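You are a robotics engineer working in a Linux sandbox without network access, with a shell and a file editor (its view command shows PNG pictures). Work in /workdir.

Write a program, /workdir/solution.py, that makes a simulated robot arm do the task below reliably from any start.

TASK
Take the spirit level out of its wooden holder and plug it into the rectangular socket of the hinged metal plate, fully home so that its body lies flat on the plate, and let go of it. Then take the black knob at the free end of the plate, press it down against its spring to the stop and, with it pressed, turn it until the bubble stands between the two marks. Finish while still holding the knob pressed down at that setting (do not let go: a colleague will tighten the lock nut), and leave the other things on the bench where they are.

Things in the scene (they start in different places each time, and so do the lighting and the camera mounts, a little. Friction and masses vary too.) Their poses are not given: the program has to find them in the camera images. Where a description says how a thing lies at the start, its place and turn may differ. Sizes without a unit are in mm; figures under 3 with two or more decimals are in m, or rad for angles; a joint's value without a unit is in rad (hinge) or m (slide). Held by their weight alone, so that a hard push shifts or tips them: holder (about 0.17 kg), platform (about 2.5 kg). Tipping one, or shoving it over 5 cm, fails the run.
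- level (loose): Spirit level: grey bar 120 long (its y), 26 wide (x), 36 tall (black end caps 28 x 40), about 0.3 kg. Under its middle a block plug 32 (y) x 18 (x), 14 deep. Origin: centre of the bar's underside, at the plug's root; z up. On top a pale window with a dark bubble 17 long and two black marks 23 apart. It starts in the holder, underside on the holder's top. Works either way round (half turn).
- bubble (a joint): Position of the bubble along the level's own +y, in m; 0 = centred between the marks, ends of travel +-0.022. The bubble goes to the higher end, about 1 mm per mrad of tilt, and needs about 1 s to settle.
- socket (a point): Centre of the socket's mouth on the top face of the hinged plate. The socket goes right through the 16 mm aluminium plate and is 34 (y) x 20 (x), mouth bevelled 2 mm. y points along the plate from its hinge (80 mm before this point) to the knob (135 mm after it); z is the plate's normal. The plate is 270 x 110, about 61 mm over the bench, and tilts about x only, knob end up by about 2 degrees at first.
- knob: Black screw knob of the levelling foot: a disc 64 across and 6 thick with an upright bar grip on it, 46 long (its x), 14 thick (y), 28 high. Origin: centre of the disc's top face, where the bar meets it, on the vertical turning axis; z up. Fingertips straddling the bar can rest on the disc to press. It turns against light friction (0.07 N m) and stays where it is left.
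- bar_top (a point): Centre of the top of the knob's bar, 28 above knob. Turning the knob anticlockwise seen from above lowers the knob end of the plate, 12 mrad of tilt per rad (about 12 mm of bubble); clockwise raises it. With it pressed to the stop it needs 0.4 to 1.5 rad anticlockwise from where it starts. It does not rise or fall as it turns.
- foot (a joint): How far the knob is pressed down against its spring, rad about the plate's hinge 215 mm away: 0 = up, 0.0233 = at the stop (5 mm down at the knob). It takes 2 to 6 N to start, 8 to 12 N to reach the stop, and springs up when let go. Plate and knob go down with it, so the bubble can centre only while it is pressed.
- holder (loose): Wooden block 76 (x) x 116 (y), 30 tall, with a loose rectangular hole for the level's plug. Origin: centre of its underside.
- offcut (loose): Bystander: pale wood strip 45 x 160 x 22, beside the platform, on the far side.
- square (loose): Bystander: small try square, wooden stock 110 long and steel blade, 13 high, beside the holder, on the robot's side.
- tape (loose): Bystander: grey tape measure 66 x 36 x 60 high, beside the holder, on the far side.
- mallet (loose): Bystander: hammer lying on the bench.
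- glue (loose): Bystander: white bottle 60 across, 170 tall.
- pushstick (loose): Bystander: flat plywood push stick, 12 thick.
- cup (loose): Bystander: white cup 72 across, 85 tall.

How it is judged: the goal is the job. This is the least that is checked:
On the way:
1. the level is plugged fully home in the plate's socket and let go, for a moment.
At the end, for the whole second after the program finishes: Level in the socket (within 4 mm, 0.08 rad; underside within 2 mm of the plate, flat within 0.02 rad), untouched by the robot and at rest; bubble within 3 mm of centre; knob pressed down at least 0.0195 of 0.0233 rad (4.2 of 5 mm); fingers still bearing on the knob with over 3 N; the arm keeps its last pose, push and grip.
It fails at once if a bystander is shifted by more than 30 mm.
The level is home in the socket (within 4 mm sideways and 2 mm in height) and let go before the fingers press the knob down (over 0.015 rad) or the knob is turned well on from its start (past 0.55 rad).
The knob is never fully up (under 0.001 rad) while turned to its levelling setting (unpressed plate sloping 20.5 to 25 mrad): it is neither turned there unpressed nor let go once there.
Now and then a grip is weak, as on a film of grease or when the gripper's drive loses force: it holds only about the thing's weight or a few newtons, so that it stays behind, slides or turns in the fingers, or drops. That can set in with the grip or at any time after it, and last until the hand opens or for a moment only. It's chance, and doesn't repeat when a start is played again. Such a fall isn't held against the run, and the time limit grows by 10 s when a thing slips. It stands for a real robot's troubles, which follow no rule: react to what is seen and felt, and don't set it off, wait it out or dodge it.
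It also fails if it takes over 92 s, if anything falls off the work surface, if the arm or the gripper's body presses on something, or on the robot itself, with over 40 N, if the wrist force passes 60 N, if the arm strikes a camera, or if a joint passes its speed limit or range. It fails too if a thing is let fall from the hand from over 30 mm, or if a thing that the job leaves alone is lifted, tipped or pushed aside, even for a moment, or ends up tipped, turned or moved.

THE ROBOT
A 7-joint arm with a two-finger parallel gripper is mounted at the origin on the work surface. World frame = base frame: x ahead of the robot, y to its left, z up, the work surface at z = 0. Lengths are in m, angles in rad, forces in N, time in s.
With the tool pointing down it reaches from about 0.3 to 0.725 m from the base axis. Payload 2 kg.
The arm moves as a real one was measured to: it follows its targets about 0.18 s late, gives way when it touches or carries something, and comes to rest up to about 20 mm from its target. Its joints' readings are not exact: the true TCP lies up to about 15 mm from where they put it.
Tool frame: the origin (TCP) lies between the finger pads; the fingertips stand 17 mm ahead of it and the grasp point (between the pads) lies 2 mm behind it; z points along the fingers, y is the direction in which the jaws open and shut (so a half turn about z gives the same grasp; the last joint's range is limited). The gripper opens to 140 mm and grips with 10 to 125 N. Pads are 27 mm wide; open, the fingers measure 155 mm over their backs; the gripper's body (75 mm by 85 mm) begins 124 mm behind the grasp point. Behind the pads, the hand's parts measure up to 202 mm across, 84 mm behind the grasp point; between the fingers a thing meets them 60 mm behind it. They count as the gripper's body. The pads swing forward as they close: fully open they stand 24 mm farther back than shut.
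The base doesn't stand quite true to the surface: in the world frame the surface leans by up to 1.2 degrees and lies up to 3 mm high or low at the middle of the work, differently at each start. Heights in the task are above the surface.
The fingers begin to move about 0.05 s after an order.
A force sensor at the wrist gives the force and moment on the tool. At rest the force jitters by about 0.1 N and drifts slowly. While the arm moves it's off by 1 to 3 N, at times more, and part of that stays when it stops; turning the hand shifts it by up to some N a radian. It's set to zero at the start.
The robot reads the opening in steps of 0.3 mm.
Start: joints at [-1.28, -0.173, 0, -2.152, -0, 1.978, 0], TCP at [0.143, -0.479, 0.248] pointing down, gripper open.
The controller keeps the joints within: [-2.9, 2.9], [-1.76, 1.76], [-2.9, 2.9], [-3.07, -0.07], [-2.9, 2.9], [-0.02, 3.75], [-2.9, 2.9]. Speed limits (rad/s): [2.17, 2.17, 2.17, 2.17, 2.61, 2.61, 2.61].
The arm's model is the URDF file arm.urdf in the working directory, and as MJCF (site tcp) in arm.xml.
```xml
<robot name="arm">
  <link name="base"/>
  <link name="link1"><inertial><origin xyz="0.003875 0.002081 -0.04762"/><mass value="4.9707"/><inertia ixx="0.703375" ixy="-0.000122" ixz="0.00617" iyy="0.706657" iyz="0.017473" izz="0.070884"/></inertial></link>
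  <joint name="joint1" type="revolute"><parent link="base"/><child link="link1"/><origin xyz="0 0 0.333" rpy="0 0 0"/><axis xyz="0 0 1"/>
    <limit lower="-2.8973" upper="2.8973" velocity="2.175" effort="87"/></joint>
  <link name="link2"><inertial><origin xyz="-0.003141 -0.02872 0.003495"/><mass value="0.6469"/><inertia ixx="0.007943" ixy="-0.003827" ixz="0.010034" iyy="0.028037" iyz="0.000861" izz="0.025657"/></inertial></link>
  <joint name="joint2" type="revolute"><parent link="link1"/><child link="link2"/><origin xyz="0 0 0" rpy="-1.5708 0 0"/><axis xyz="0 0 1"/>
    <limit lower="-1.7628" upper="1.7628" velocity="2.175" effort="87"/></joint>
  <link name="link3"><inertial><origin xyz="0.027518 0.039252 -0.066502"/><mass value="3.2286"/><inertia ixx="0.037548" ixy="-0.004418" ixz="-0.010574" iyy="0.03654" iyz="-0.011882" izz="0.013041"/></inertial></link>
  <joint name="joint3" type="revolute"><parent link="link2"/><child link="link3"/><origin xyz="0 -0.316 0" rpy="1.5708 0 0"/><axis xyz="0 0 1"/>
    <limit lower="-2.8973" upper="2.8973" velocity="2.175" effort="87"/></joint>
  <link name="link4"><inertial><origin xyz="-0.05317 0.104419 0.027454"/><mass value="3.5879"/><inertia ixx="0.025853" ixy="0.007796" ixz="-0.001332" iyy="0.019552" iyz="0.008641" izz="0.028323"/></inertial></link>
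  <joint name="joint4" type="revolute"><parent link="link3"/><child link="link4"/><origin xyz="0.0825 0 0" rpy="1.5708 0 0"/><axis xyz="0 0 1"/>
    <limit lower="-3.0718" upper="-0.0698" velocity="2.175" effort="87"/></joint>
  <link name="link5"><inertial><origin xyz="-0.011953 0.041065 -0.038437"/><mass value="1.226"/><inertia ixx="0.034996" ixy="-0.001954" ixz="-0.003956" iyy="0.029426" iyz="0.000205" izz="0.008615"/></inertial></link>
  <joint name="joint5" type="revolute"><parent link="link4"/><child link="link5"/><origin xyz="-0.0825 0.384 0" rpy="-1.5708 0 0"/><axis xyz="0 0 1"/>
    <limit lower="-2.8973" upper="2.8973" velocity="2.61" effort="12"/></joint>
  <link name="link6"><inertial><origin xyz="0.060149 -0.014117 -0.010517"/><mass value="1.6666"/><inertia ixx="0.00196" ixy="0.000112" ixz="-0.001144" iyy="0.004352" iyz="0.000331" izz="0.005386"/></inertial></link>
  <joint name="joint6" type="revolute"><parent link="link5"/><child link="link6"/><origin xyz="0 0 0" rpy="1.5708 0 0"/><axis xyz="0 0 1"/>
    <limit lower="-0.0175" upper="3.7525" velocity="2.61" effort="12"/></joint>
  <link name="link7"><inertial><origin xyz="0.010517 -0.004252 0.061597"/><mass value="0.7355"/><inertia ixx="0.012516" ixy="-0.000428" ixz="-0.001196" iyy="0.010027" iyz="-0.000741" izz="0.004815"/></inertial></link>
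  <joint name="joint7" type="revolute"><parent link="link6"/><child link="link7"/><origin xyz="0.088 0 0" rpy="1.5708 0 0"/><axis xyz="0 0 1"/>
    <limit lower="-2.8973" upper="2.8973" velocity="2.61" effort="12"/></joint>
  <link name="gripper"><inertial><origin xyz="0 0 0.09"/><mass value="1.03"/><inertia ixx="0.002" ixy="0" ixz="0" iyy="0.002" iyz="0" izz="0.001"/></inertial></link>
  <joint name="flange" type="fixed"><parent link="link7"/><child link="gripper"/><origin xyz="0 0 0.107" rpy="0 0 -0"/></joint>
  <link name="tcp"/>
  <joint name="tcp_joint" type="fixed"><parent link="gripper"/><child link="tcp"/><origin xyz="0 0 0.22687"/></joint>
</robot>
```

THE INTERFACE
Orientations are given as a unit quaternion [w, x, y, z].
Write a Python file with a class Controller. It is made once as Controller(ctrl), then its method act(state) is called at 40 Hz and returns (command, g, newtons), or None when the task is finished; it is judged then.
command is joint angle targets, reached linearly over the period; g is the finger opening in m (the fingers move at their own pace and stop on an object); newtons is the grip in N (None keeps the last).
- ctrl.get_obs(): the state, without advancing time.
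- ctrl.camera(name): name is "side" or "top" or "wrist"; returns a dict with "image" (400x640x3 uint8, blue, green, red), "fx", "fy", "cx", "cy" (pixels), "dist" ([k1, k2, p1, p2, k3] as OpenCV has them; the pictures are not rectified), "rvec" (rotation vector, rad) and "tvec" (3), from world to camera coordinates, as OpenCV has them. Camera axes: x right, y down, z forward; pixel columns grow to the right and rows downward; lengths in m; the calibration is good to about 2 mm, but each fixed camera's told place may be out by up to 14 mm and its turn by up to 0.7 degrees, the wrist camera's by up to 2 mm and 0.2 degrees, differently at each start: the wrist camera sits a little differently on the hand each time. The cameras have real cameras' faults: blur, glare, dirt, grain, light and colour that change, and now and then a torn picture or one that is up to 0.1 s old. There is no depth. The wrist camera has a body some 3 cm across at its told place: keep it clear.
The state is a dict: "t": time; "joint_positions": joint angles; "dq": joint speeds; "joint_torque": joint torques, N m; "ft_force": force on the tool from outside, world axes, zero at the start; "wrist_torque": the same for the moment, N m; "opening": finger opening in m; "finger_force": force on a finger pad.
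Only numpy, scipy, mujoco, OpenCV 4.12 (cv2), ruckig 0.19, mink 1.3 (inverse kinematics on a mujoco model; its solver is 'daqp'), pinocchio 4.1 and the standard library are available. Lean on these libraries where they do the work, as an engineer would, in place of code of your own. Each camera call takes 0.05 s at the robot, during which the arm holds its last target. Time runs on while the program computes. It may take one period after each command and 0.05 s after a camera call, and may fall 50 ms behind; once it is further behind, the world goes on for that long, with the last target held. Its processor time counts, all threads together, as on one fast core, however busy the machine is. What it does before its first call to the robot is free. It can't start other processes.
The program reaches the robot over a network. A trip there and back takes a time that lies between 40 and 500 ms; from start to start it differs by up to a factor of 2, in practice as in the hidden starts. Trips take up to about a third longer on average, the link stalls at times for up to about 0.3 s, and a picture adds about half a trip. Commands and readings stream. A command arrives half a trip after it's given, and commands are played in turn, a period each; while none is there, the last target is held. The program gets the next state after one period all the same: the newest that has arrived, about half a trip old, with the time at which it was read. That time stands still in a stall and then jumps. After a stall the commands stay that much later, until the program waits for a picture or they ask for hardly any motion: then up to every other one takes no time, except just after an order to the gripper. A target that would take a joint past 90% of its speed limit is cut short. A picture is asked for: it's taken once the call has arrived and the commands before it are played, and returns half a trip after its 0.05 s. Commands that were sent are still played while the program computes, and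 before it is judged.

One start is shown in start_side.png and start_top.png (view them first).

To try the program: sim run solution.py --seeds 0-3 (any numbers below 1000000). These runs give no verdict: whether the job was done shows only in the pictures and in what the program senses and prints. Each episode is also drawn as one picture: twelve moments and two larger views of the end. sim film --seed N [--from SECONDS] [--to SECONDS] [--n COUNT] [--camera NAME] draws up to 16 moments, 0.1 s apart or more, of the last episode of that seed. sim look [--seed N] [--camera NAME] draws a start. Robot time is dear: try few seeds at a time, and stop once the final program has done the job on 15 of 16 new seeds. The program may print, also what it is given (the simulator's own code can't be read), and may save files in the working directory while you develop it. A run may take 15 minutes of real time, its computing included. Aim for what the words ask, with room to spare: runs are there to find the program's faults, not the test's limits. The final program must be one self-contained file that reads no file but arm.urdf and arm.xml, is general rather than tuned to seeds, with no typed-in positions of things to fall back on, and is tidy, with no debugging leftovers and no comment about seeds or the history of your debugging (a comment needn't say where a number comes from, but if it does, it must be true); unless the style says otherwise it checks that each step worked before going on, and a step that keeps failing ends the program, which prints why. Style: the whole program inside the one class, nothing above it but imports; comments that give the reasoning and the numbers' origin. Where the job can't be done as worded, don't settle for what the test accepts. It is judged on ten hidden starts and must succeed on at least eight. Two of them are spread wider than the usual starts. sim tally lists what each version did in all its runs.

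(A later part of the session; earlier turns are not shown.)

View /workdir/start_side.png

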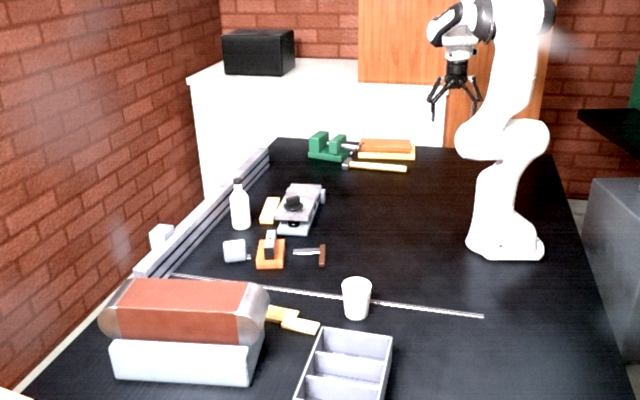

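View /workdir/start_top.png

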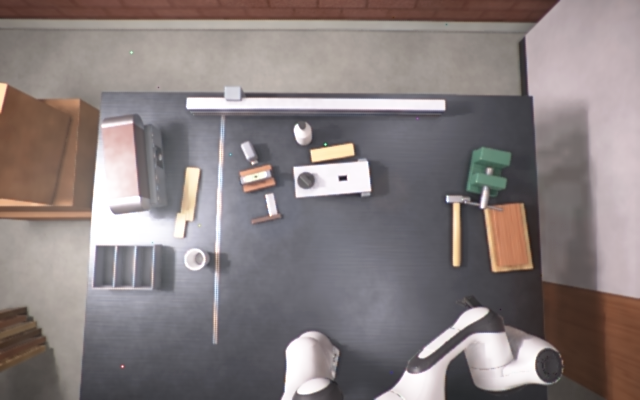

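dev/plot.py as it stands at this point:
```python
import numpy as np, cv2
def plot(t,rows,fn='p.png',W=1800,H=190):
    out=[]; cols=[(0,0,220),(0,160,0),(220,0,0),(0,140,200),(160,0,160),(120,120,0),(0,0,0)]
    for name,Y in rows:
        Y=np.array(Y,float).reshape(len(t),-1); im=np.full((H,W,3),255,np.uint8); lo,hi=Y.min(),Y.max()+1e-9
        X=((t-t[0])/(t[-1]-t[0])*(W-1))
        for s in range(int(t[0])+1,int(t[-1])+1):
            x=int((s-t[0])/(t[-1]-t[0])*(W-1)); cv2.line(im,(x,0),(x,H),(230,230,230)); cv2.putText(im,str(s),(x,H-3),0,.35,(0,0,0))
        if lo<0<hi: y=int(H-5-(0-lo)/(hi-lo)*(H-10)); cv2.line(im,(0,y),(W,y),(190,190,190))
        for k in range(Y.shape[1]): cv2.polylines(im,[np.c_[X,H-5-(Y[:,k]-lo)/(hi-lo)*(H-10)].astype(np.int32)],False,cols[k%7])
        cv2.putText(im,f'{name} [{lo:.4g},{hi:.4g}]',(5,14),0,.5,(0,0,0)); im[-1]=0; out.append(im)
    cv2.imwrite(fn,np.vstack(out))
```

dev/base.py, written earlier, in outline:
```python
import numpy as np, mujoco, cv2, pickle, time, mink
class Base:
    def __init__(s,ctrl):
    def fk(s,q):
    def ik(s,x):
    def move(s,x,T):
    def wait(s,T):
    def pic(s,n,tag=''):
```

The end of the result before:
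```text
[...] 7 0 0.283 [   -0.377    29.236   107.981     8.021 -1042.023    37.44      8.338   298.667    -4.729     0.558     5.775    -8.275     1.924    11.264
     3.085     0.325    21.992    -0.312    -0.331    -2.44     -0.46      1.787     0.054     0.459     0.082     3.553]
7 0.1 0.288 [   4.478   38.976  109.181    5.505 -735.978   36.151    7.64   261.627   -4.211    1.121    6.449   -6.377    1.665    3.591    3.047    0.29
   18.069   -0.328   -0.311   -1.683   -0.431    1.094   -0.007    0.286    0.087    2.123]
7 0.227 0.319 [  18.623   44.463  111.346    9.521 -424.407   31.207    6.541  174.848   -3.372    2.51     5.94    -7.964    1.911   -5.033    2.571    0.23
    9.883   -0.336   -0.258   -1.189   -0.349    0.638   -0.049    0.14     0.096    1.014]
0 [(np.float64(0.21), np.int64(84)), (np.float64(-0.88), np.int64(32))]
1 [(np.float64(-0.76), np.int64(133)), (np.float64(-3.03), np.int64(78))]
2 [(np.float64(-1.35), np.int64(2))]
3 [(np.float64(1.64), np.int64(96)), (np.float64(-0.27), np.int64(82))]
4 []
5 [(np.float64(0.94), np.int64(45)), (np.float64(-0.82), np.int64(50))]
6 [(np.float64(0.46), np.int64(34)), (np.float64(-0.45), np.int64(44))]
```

```bash
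cd /workdir; cat > dev/an3.py <<'E'
exec(open('dev/an2.py').read().split('for lag')[0])
Kq=np.array([40,30,50,25,35,25,10.]);Kd=np.array([4,6,5,5,3,2,1.])
out=[]
for kx in (400,750):
  Kx=np.diag([kx]*3+[15]*3);Kxd=np.diag([37]*3+[2]*3); T=[]
  for i in range(len(t)):
    d.qpos[:]=q[i]; mujoco.mj_forward(m,d); jp=np.zeros((3,7)); jr=jp.copy(); mujoco.mj_jacBody(m,d,jp,jr,8); Jf=np.vstack([jp,jr])
    T.append((np.diag(Kq)+Jf.T@Kx@Jf)@(c[max(i-5,0)]-q[i])-(np.diag(Kd)+Jf.T@Kxd@Jf)@dq[i])
  out.append(np.array(T))
plot(t,[(f'j{j+1}',np.clip(np.c_[y[:,j],out[0][:,j],out[1][:,j],np.clip(dq[:,j]*10,-.3,.3)],-6,6)) for j in range(7)],H=220)
print(m.nbody,[m.body(i).name for i in range(m.nbody)])
E
python3 dev/an3.py
```

View /workdir/p.png

```text
9 ['world', 'link1', 'link2', 'link3', 'link4', 'link5', 'link6', 'link7', 'gripper']
```

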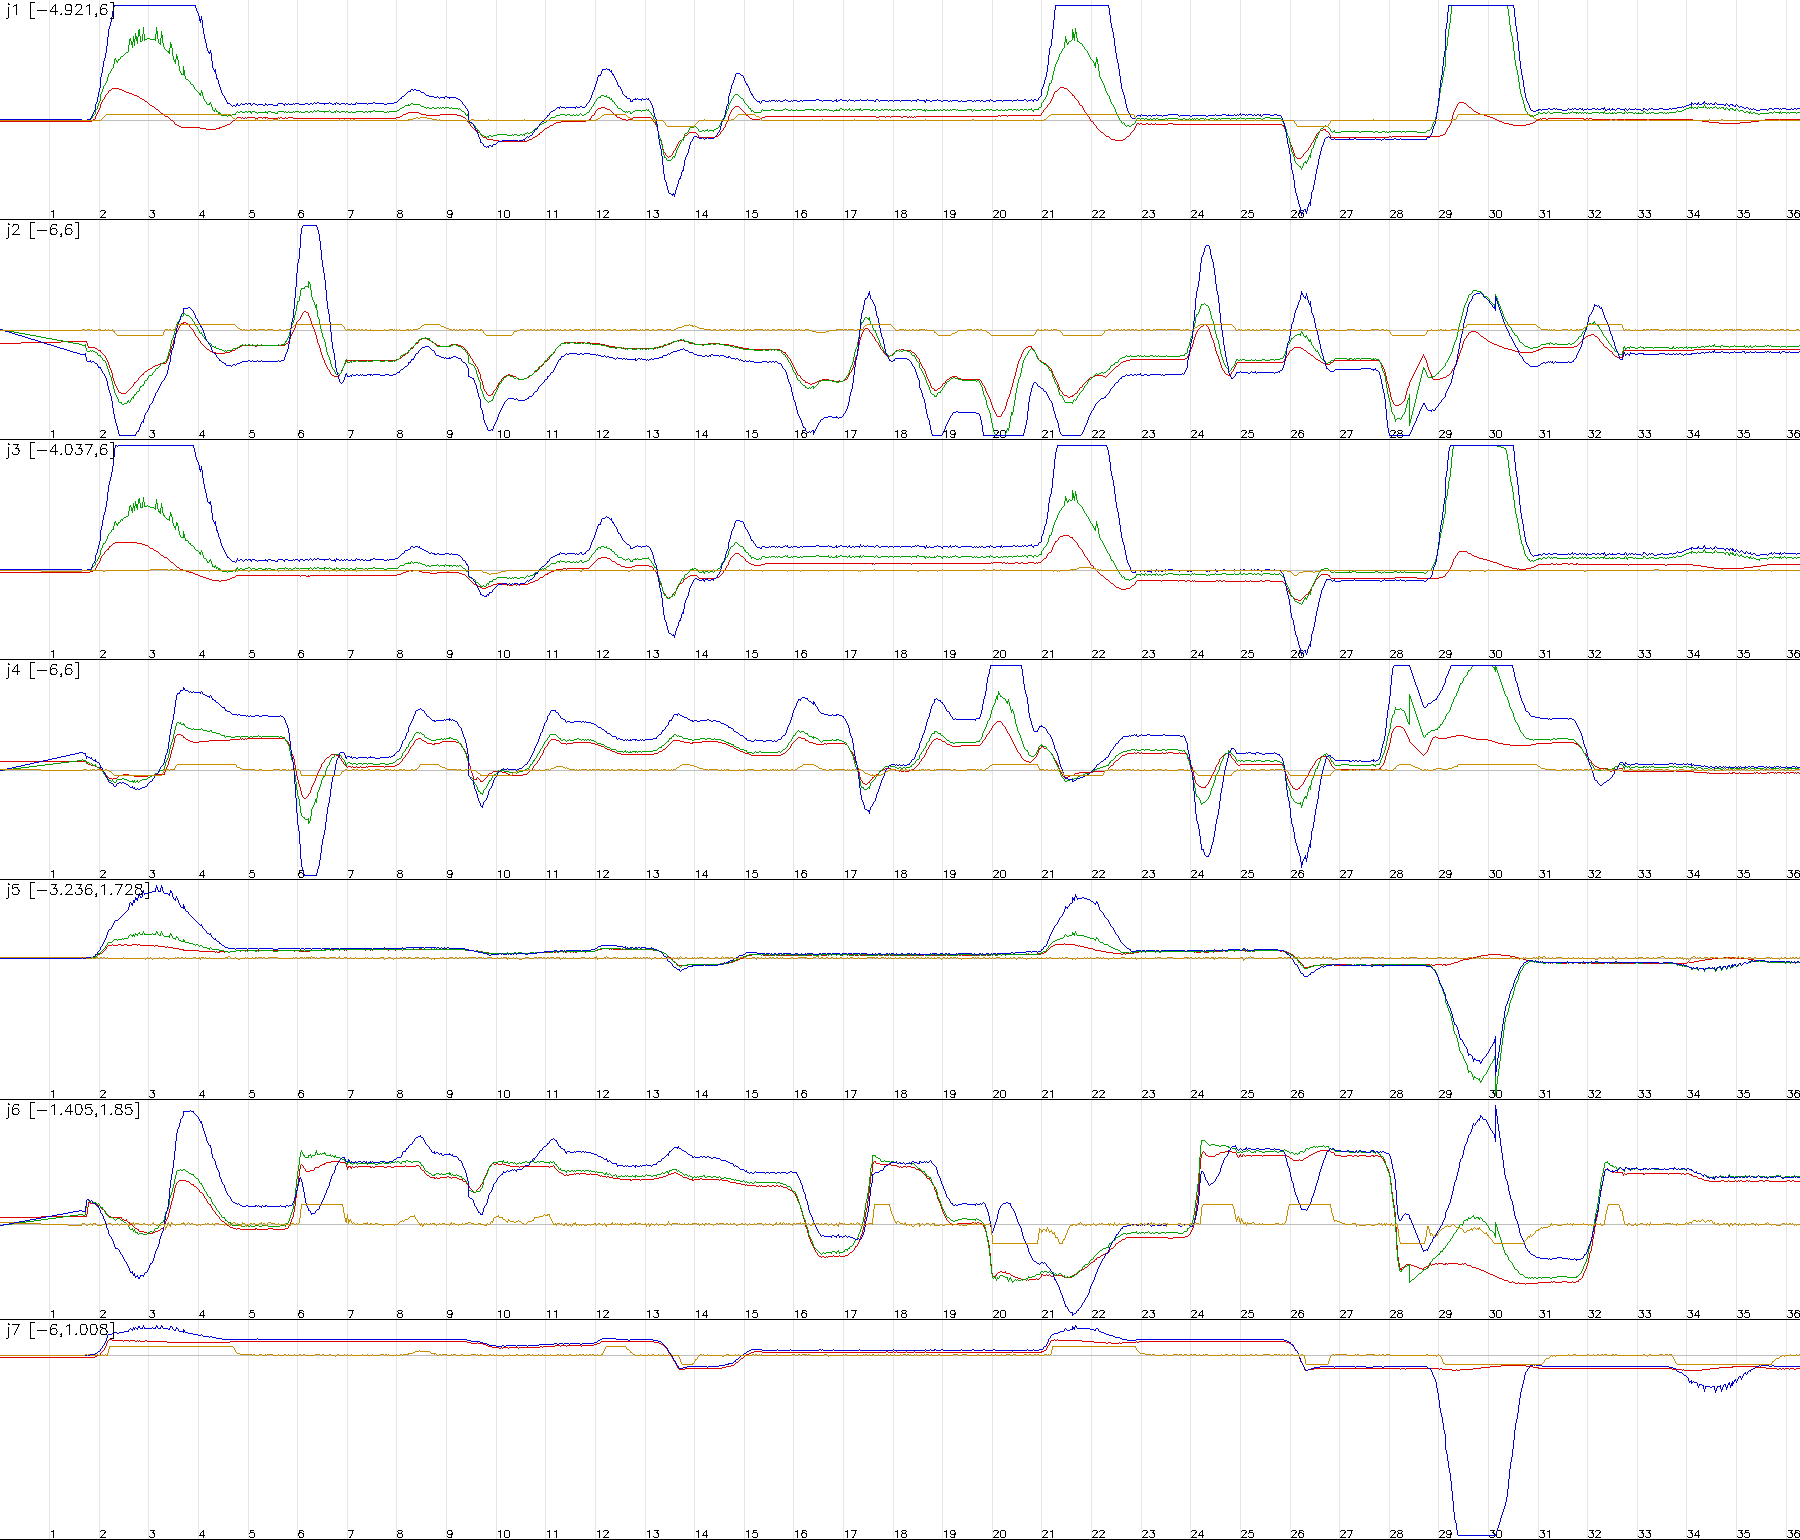

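```bash
cd /workdir; cat > dev/mysim.py <<'E'
import numpy as np, mujoco
Kq=np.array([40,30,50,25,35,25,10.]);Kd=np.array([4,6,5,5,3,2,1.]);Kx=np.array([400]*3+[15]*3);Kxd=np.array([37]*3+[2]*3)
class Sim:
    def __init__(s,q0,fr=(.55,1.1,.9,.95,.8,.88,.45),extra=.3,lag=5):
        s.m=m=mujoco.MjModel.from_xml_path('arm.xml'); m.opt.timestep=.0025; m.dof_frictionloss[:]=fr; m.dof_solimp[:,:2]=.9999; m.dof_solref[:,0]=.005
        s.d=mujoco.MjData(m); s.d.qpos[:]=q0; s.extra=extra; s.queue=[np.array(q0)]*(lag-1); s.last=np.array(q0); s.g=mujoco.MjData(m)
    def step(s,c):
        s.queue.append(np.array(c)); c=s.queue.pop(0); m,d=s.m,s.d; J=np.zeros((6,7))
        for k in range(10):
            mujoco.mj_step1(m,d); mujoco.mj_jacBody(m,d,J[:3],J[3:],8); e=s.last+(c-s.last)*(k+1)/10-d.qpos
            d.qfrc_applied[:]=Kq*e-Kd*d.qvel+J.T@(Kx*(J@e)-Kxd*(J@d.qvel))+d.qfrc_bias-J[2]*9.81*s.extra
            mujoco.mj_step2(m,d)
        s.last=c; return d.qpos.copy(),d.qvel.copy()
if __name__=='__main__':
    import pickle,sys; from plot import *
    P,L=pickle.load(open('dev/p1.pkl','rb'))
    t=np.array([l[0]['t'] for l in L]); q=np.array([l[0]['joint_positions'] for l in L]); c=np.array([l[1] for l in L])
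    s=Sim(q[0]); Q=np.array([s.step(a)[0] for a in c]); k=(t>4.5)&(t<20)
    plot(t[k],[(f'q{a+1}',np.clip(np.c_[c[k,a]-q[k,a],c[k,a]-Q[k,a]],-.06,.06)) for a in range(7)])
E
python3 dev/mysim.py
cat > dev/ctl.py <<'E'
import sys; sys.path.insert(0,'dev')
from mysim import *; from plot import *; from base import Base
class B(Base):
    def run(s): yield
def trial(mode,frs,lag,extra,seed=0):
    b=B(None); b.q=np.array([0,.1,0,-2.2,0,2.3,1.5]); x0=np.array([.52,-.12,.2,-1.6])
    for i in range(5): b.ik(x0)
    F0=np.array([.55,1.1,.9,.95,.8,.88,.45]); s=Sim(b.q,F0*frs,extra,lag); q=b.q.copy(); dq=q*0
    X=[x0]*20
    for dx,T,W in (([0,0,-.08,0],1,1.5),([.004,-.003,0,.03],.3,1.5),([0,0,-.04,0],1.2,1),([0,0,.08,0],.8,.2),([-.05,.25,0,-.3],1.5,1.5),([-.002,.002,-.03,0],.8,1.5)):
        a=X[-1]; u=np.arange(1,int(T*40)+1)/int(T*40); X+=[a+np.array(dx)*v for v in u**3*(10-15*u+6*u*u)]; X+=[X[-1]]*int(W*40)
    I=np.zeros(7); hist=[b.q.copy()]*20; xh=[x0]*20; E=[]; J=np.zeros((6,7))
    for n,x in enumerate(X):
        r=b.ik(x).copy(); v=(r-hist[-1])*40; hist.append(r); xh.append(x)
        b.fk(r); mujoco.mj_jacBody(b.m,b.d,J[:3],J[3:],8); K=np.diag(Kq)+J.T@(Kx[:,None]*J); D=np.diag(Kd)+J.T@(Kxd[:,None]*J)
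        M=np.zeros((7,7)); mujoco.mj_crb(b.m,b.d); M=np.array([ (lambda o,e:(mujoco.mj_mulM(b.m,b.d,o,e),o)[1])(np.zeros(7),e) for e in np.eye(7)])
        acc=(hist[-1]-2*hist[-2]+hist[-3])*1600
        e=hist[-7]-q; slow=1/(1+(np.abs(hist[-1]-hist[-9]).max()*5/.15)**2)
        tau=D@v+J[2]*9.81*.3+M@acc
        if mode==0:
            I+=.025*2.*slow*K@e; tau+=I+F0*.7*np.clip(v/.02+e/.002*slow,-1,1)*[1,1,0,1,0,1,1]
        else:
            ph=[1,1,-1,-1][n%4] if mode==1 else [1,-1][n%2] if mode==2 else [1,1,1,-1,-1,-1][n%6]
            I+=.025*1.5*slow*K@e; tau+=I+F0*(ph*1.1*np.array([1,1,0,1,0,-1,1])+.6*np.clip(v/.05,-1,1))
        q,dq=s.step(r+np.linalg.solve(K,tau)); p,R=b.fk(q); E.append(np.r_[p-xh[-7][:3],R[:2,2]*.1])
    return np.clip(np.array(E)*1000,-8,8)
rows=[]
for mode in (0,1,3):
  for frs,lag,extra in ((1,5,.3),(.7,7,.1),(1.3,4,.6)):
    E=trial(mode,frs,lag,extra); rows.append((f'{mode} {frs} {lag}',E))
plot(np.arange(len(E))/40,rows,'p2.png',H=170)
E
python3 dev/ctl.py
```

View /workdir/p.png

View /workdir/p2.png

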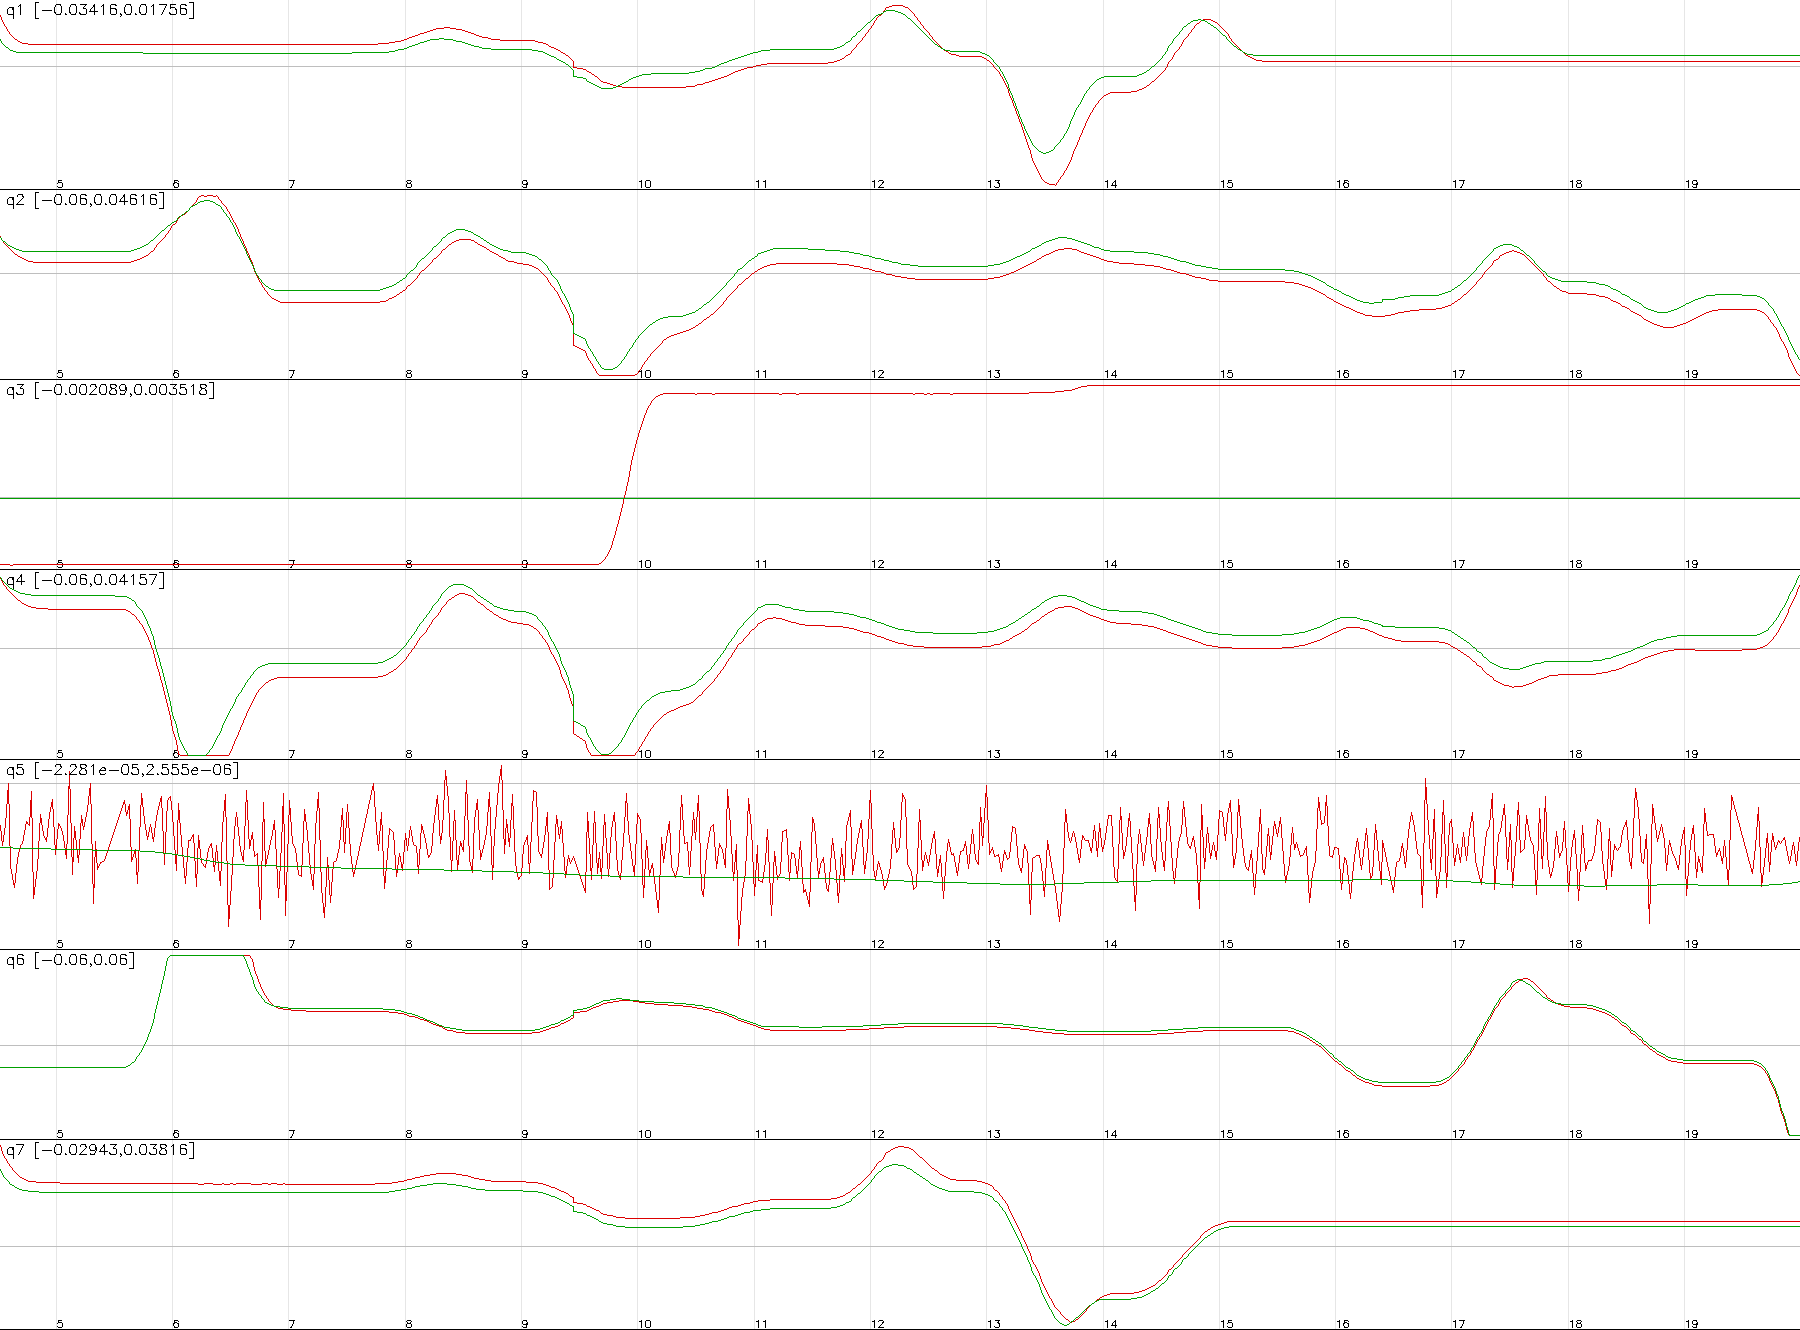

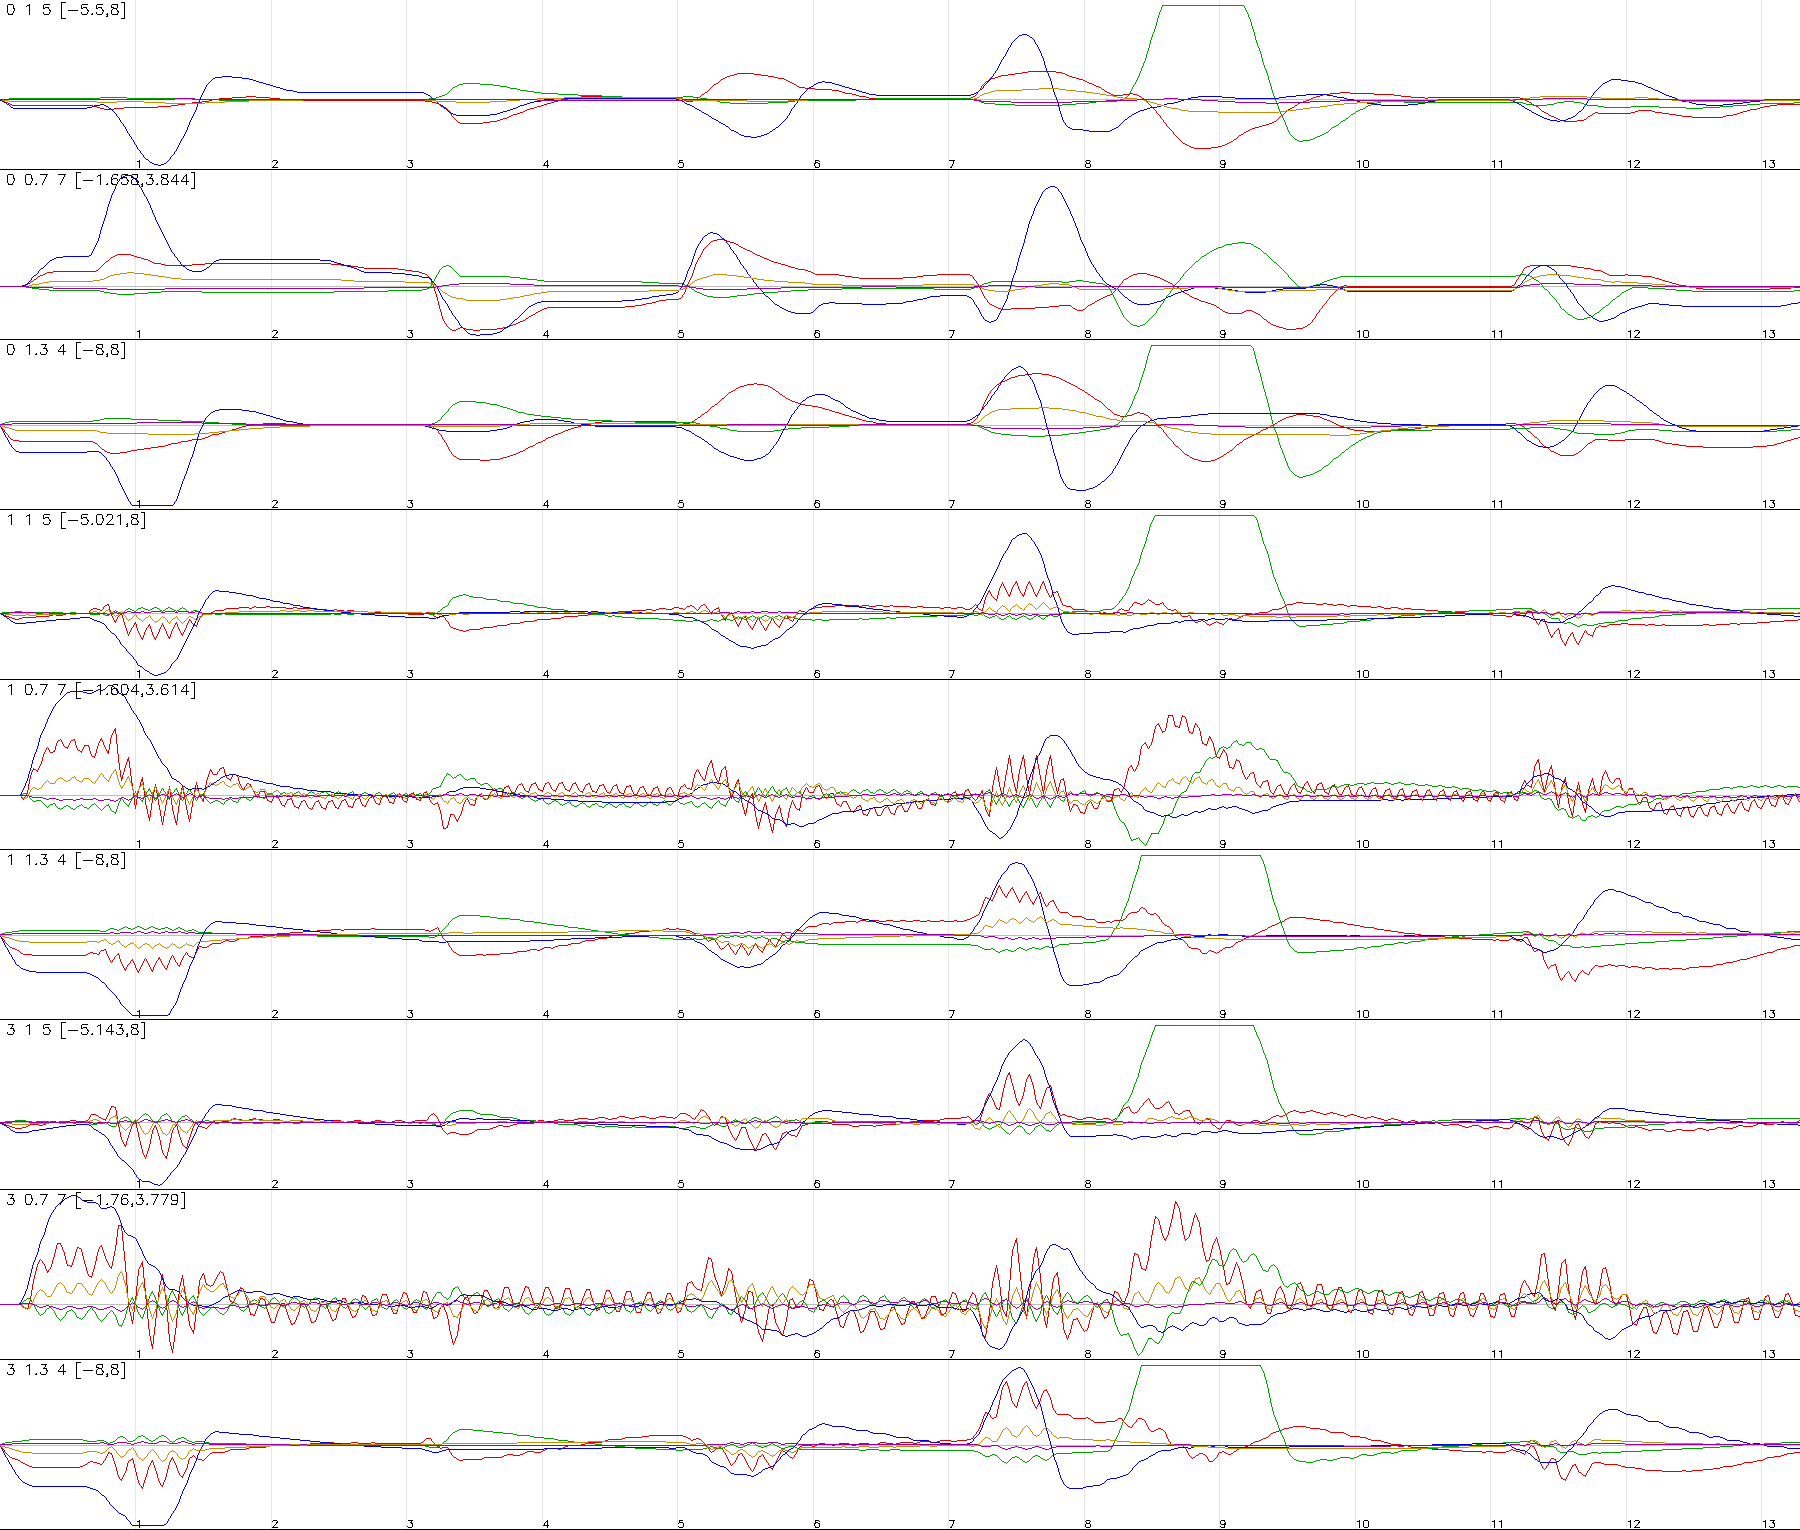

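```bash
cd /workdir; cat > dev/core.py <<'E'
import cv2
import mink
import mujoco
import numpy as np
from ruckig import InputParameter, OutputParameter, Result, Ruckig, Synchronization
from scipy.spatial.transform import Rotation


class Controller:
    DT = 0.025
    JOINT_K = np.array([40, 30, 50, 25, 35, 25, 10.0])
    JOINT_D = np.array([4, 6, 5, 5, 3, 2, 1.0])
    HAND_K = np.array([400, 400, 400, 15, 15, 15.0])
    HAND_D = np.array([37, 37, 37, 2, 2, 2.0])
    FRICTION = np.array([0.55, 1.1, 0.6, 0.95, 0.6, 0.88, 0.45])
    SAG = 3.0
    LAG = 6

    def __init__(self, ctrl):
        cv2.setNumThreads(1)
        self.ctrl = ctrl
        self.model = mujoco.MjModel.from_xml_path("arm.xml")
        self.data = mujoco.MjData(self.model)
        self.config = mink.Configuration(self.model)
        self.reach = mink.FrameTask("tcp", "site", 1.0, 0.3, lm_damping=1e-3)
        self.posture = mink.PostureTask(self.model, [0, 0, 0.01, 0, 0, 0, 0])
        self.posture.set_target(np.zeros(7))
        self.planner = Ruckig(5, self.DT)
        self.plan, self.step = InputParameter(5), OutputParameter(5)
        self.plan.synchronization = Synchronization.Phase
        self.integral = np.zeros(7)
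        self.load = self.SAG
        self.push = 0.0
        self.feedback = "all"
        self.grip = (0.14, 40.0)
        self.job = self.run()

    def act(self, state):
        self.state = state
        self.tool = self.tool_pose(state["joint_positions"])
        return next(self.job, None)

    def tool_pose(self, q):
        self.data.qpos[:] = q
        mujoco.mj_kinematics(self.model, self.data)
        T = np.eye(4)
        T[:3, :3], T[:3, 3] = self.data.site_xmat[0].reshape(3, 3), self.data.site_xpos[0]
        return T

    @staticmethod
    def hand_rotation(yaw, pitch=0.0):
        return Rotation.from_euler("ZYX", [yaw, pitch, np.pi]).as_matrix()

    def begin(self):
        self.path = [np.array(self.state["joint_positions"])] * 10
        self.ref = np.r_[self.tool[:3, 3], np.arctan2(self.tool[1, 0], self.tool[0, 0]), 0]
        self.plan.current_position = self.ref.tolist()
        self.aim(self.ref)

    def aim(self, goal, speed=0.35):
        self.goal = np.r_[goal, 0][:5]
        self.plan.target_position = self.goal.tolist()
        self.plan.max_velocity = [speed] * 3 + [1.2, 0.8]
        self.plan.max_acceleration = [0.7] * 3 + [2.5, 2.0]
        self.plan.max_jerk = [4.0] * 3 + [15.0, 12.0]
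        self.arrived = False

    def tick(self):
        if not self.arrived:
            self.arrived = self.planner.update(self.plan, self.step) != Result.Working
            self.step.pass_to_input(self.plan)
            self.ref = np.array(self.step.new_position)
        turn = mink.SO3.from_matrix(self.hand_rotation(*self.ref[3:]))
        self.reach.set_target(mink.SE3.from_rotation_and_translation(turn, self.ref[:3]))
        self.config.update(self.path[-1])
        for _ in range(2):
            self.config.integrate_inplace(mink.solve_ik(self.config, [self.reach, self.posture], 1.0, "daqp", 1e-8), 1.0)
        path = self.path = self.path[1:] + [self.config.q.copy()]
        model, data = self.model, self.data
        data.qpos[:] = path[-1]
        mujoco.mj_forward(model, data)
        flange, tcp, inertial = np.zeros((6, 7)), np.zeros((6, 7)), np.zeros(7)
        mujoco.mj_jacBody(model, data, flange[:3], flange[3:], model.body("gripper").id)
        mujoco.mj_jacSite(model, data, tcp[:3], tcp[3:], 0)
        stiffness = np.diag(self.JOINT_K) + flange.T @ (self.HAND_K[:, None] * flange)
        damping = np.diag(self.JOINT_D) + flange.T @ (self.HAND_D[:, None] * flange)
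        speed = (path[-1] - path[-2]) / self.DT
        mujoco.mj_mulM(model, data, inertial, (path[-1] - 2 * path[-2] + path[-3]) / self.DT**2)
        error = path[-1 - self.LAG] - self.state["joint_positions"]
        if self.feedback == "sideways":
            error -= np.linalg.pinv(tcp)[:, 2] * (tcp[2] @ error)
        elif self.feedback == "none":
            error *= 0
        error = np.clip(error, -0.02, 0.02) / (1 + (np.abs(path[-1] - path[0]).max() / 0.033) ** 2)
        self.integral = np.clip(self.integral + 2.0 * self.DT * stiffness @ error, -3 * self.FRICTION, 3 * self.FRICTION)
        torque = damping @ speed + inertial + self.integral + tcp[2] * (self.load - self.push)
        torque += 0.7 * self.FRICTION * np.clip(speed / 0.02 + error / 0.002, -1, 1)
        return path[-1] + np.linalg.solve(stiffness, torque), *self.grip

    def wait(self, seconds):
        for _ in range(round(seconds / self.DT)):
            yield self.tick()

    def move(self, goal, speed=0.35, rest=0.0):
        self.aim(goal, speed)
        while not self.arrived:
            yield self.tick()
        yield from self.wait(rest)
E
(cat dev/core.py; sed '/^if __name__/,$d' dev/topdet.py; cat <<'E'
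Core=Controller
class Controller(Core):
    def pic(s,n,tag=''):
        c=s.ctrl.camera(n); o=s.ctrl.get_obs(); s.pics.append((n,c,o,tag)); return c
    def tick(s):
        r=Core.tick(s); s.log.append((s.state,r[0],s.ref.copy())); return r
    def run(s):
        s.pics=[]; s.log=[]; s.begin()
        p,h=det(s.pic('top')); print(np.round(p,3),np.round(h,3))
        s.grip=(.056,40)
        ey=np.array([-np.sin(p[3]),np.cos(p[3])]); c=np.array(p[1:3])-.045*ey; yaw=p[3]-np.pi/2
        yield from s.move([*(c+.05*ey),.24,yaw],rest=.5); s.pic('wrist','p24')
        yield from s.move([*(c+.05*ey),.18,yaw],rest=.5); s.pic('wrist','p18')
        yaw=h[3]-np.pi/2
        yield from s.move([h[1],h[2],.19,yaw],rest=.5); s.pic('wrist','h19')
        yield from s.move([h[1],h[2],.115,yaw],rest=1.2); s.pic('wrist','h11')
        pickle.dump((s.pics,s.log),open(f'dev/a_{time.time():.0f}_{p[1]*1000:.0f}.pkl','wb'))
E
) > dev/probe2.py; sim run dev/probe2.py --seeds 2,7,9,11,13 2>&1 || true; ls dev
python3 - <<'E'
import pickle,glob,cv2,numpy as np
I=[np.hstack([p[1]['image'][:,120:520] for p in pickle.load(open(f,'rb'))[0][1:]]) for f in sorted(glob.glob('dev/a_*'))]
cv2.imwrite('m.png',np.vstack(I))
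E
```

View /workdir/m.png

```text
seed 2: ran (12.63 s, 1.48 s of it while the program computed)
  peaks (forces smoothed over 0.04 s; joint_speed as a share of its limit): {'wrist_N': 1.61, 'joint_speed': 0.54}
  printed:
    [ 0.891  0.508  0.276 -0.242] [ 0.874  0.512 -0.156 -0.671]
seed 7: ran (11.43 s, 1.28 s of it while the program computed)
  peaks (forces smoothed over 0.04 s; joint_speed as a share of its limit): {'wrist_N': 1.73, 'joint_speed': 0.47}
  printed:
    [ 0.914  0.612 -0.18  -0.142] [0.889 0.444 0.196 0.429]
seed 9: ran (11.12 s, 1.52 s of it while the program computed)
  peaks (forces smoothed over 0.04 s; joint_speed as a share of its limit): {'wrist_N': 1.88, 'joint_speed': 0.45}
  printed:
    [ 0.945  0.6   -0.112  0.158] [0.815 0.644 0.12  0.029]
seed 11: ran (12.8 s, 1.44 s of it while the program computed)
  peaks (forces smoothed over 0.04 s; joint_speed as a share of its limit): {'wrist_N': 1.51, 'joint_speed': 0.59}
  printed:
    [ 0.658  0.396  0.3   -0.242] [ 0.805  0.512 -0.192 -0.771]
seed 13: ran (11.29 s, 1.45 s of it while the program computed)
  peaks (forces smoothed over 0.04 s; joint_speed as a share of its limit): {'wrist_N': 2.02, 'joint_speed': 0.55}
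  printed:
    [ 0.928  0.612 -0.02  -0.142] [ 0.803  0.648  0.256 -0.471]
seed 2 drawn, picture: /workdir/pics/film_7_2.png
seed 7 drawn, picture: /workdir/pics/film_7_7.png
seed 9 drawn, picture: /workdir/pics/film_7_9.png
seed 11 drawn, picture: /workdir/pics/film_7_11.png
seed 13 drawn, picture: /workdir/pics/film_7_13.png
5 run
a_1799221815_600.pkl
a_1799221816_612.pkl
a_1799221817_396.pkl
a_1799221817_508.pkl
a_1799221836_612.pkl
an1.py
an2.py
an3.py
base.py
core.py
ctl.py
log_1799221607.pkl
mysim.py
p0.pkl
p1.pkl
plot.py
probe0.py
probe1.py
probe2.py
show.py
top
topdet.py
```

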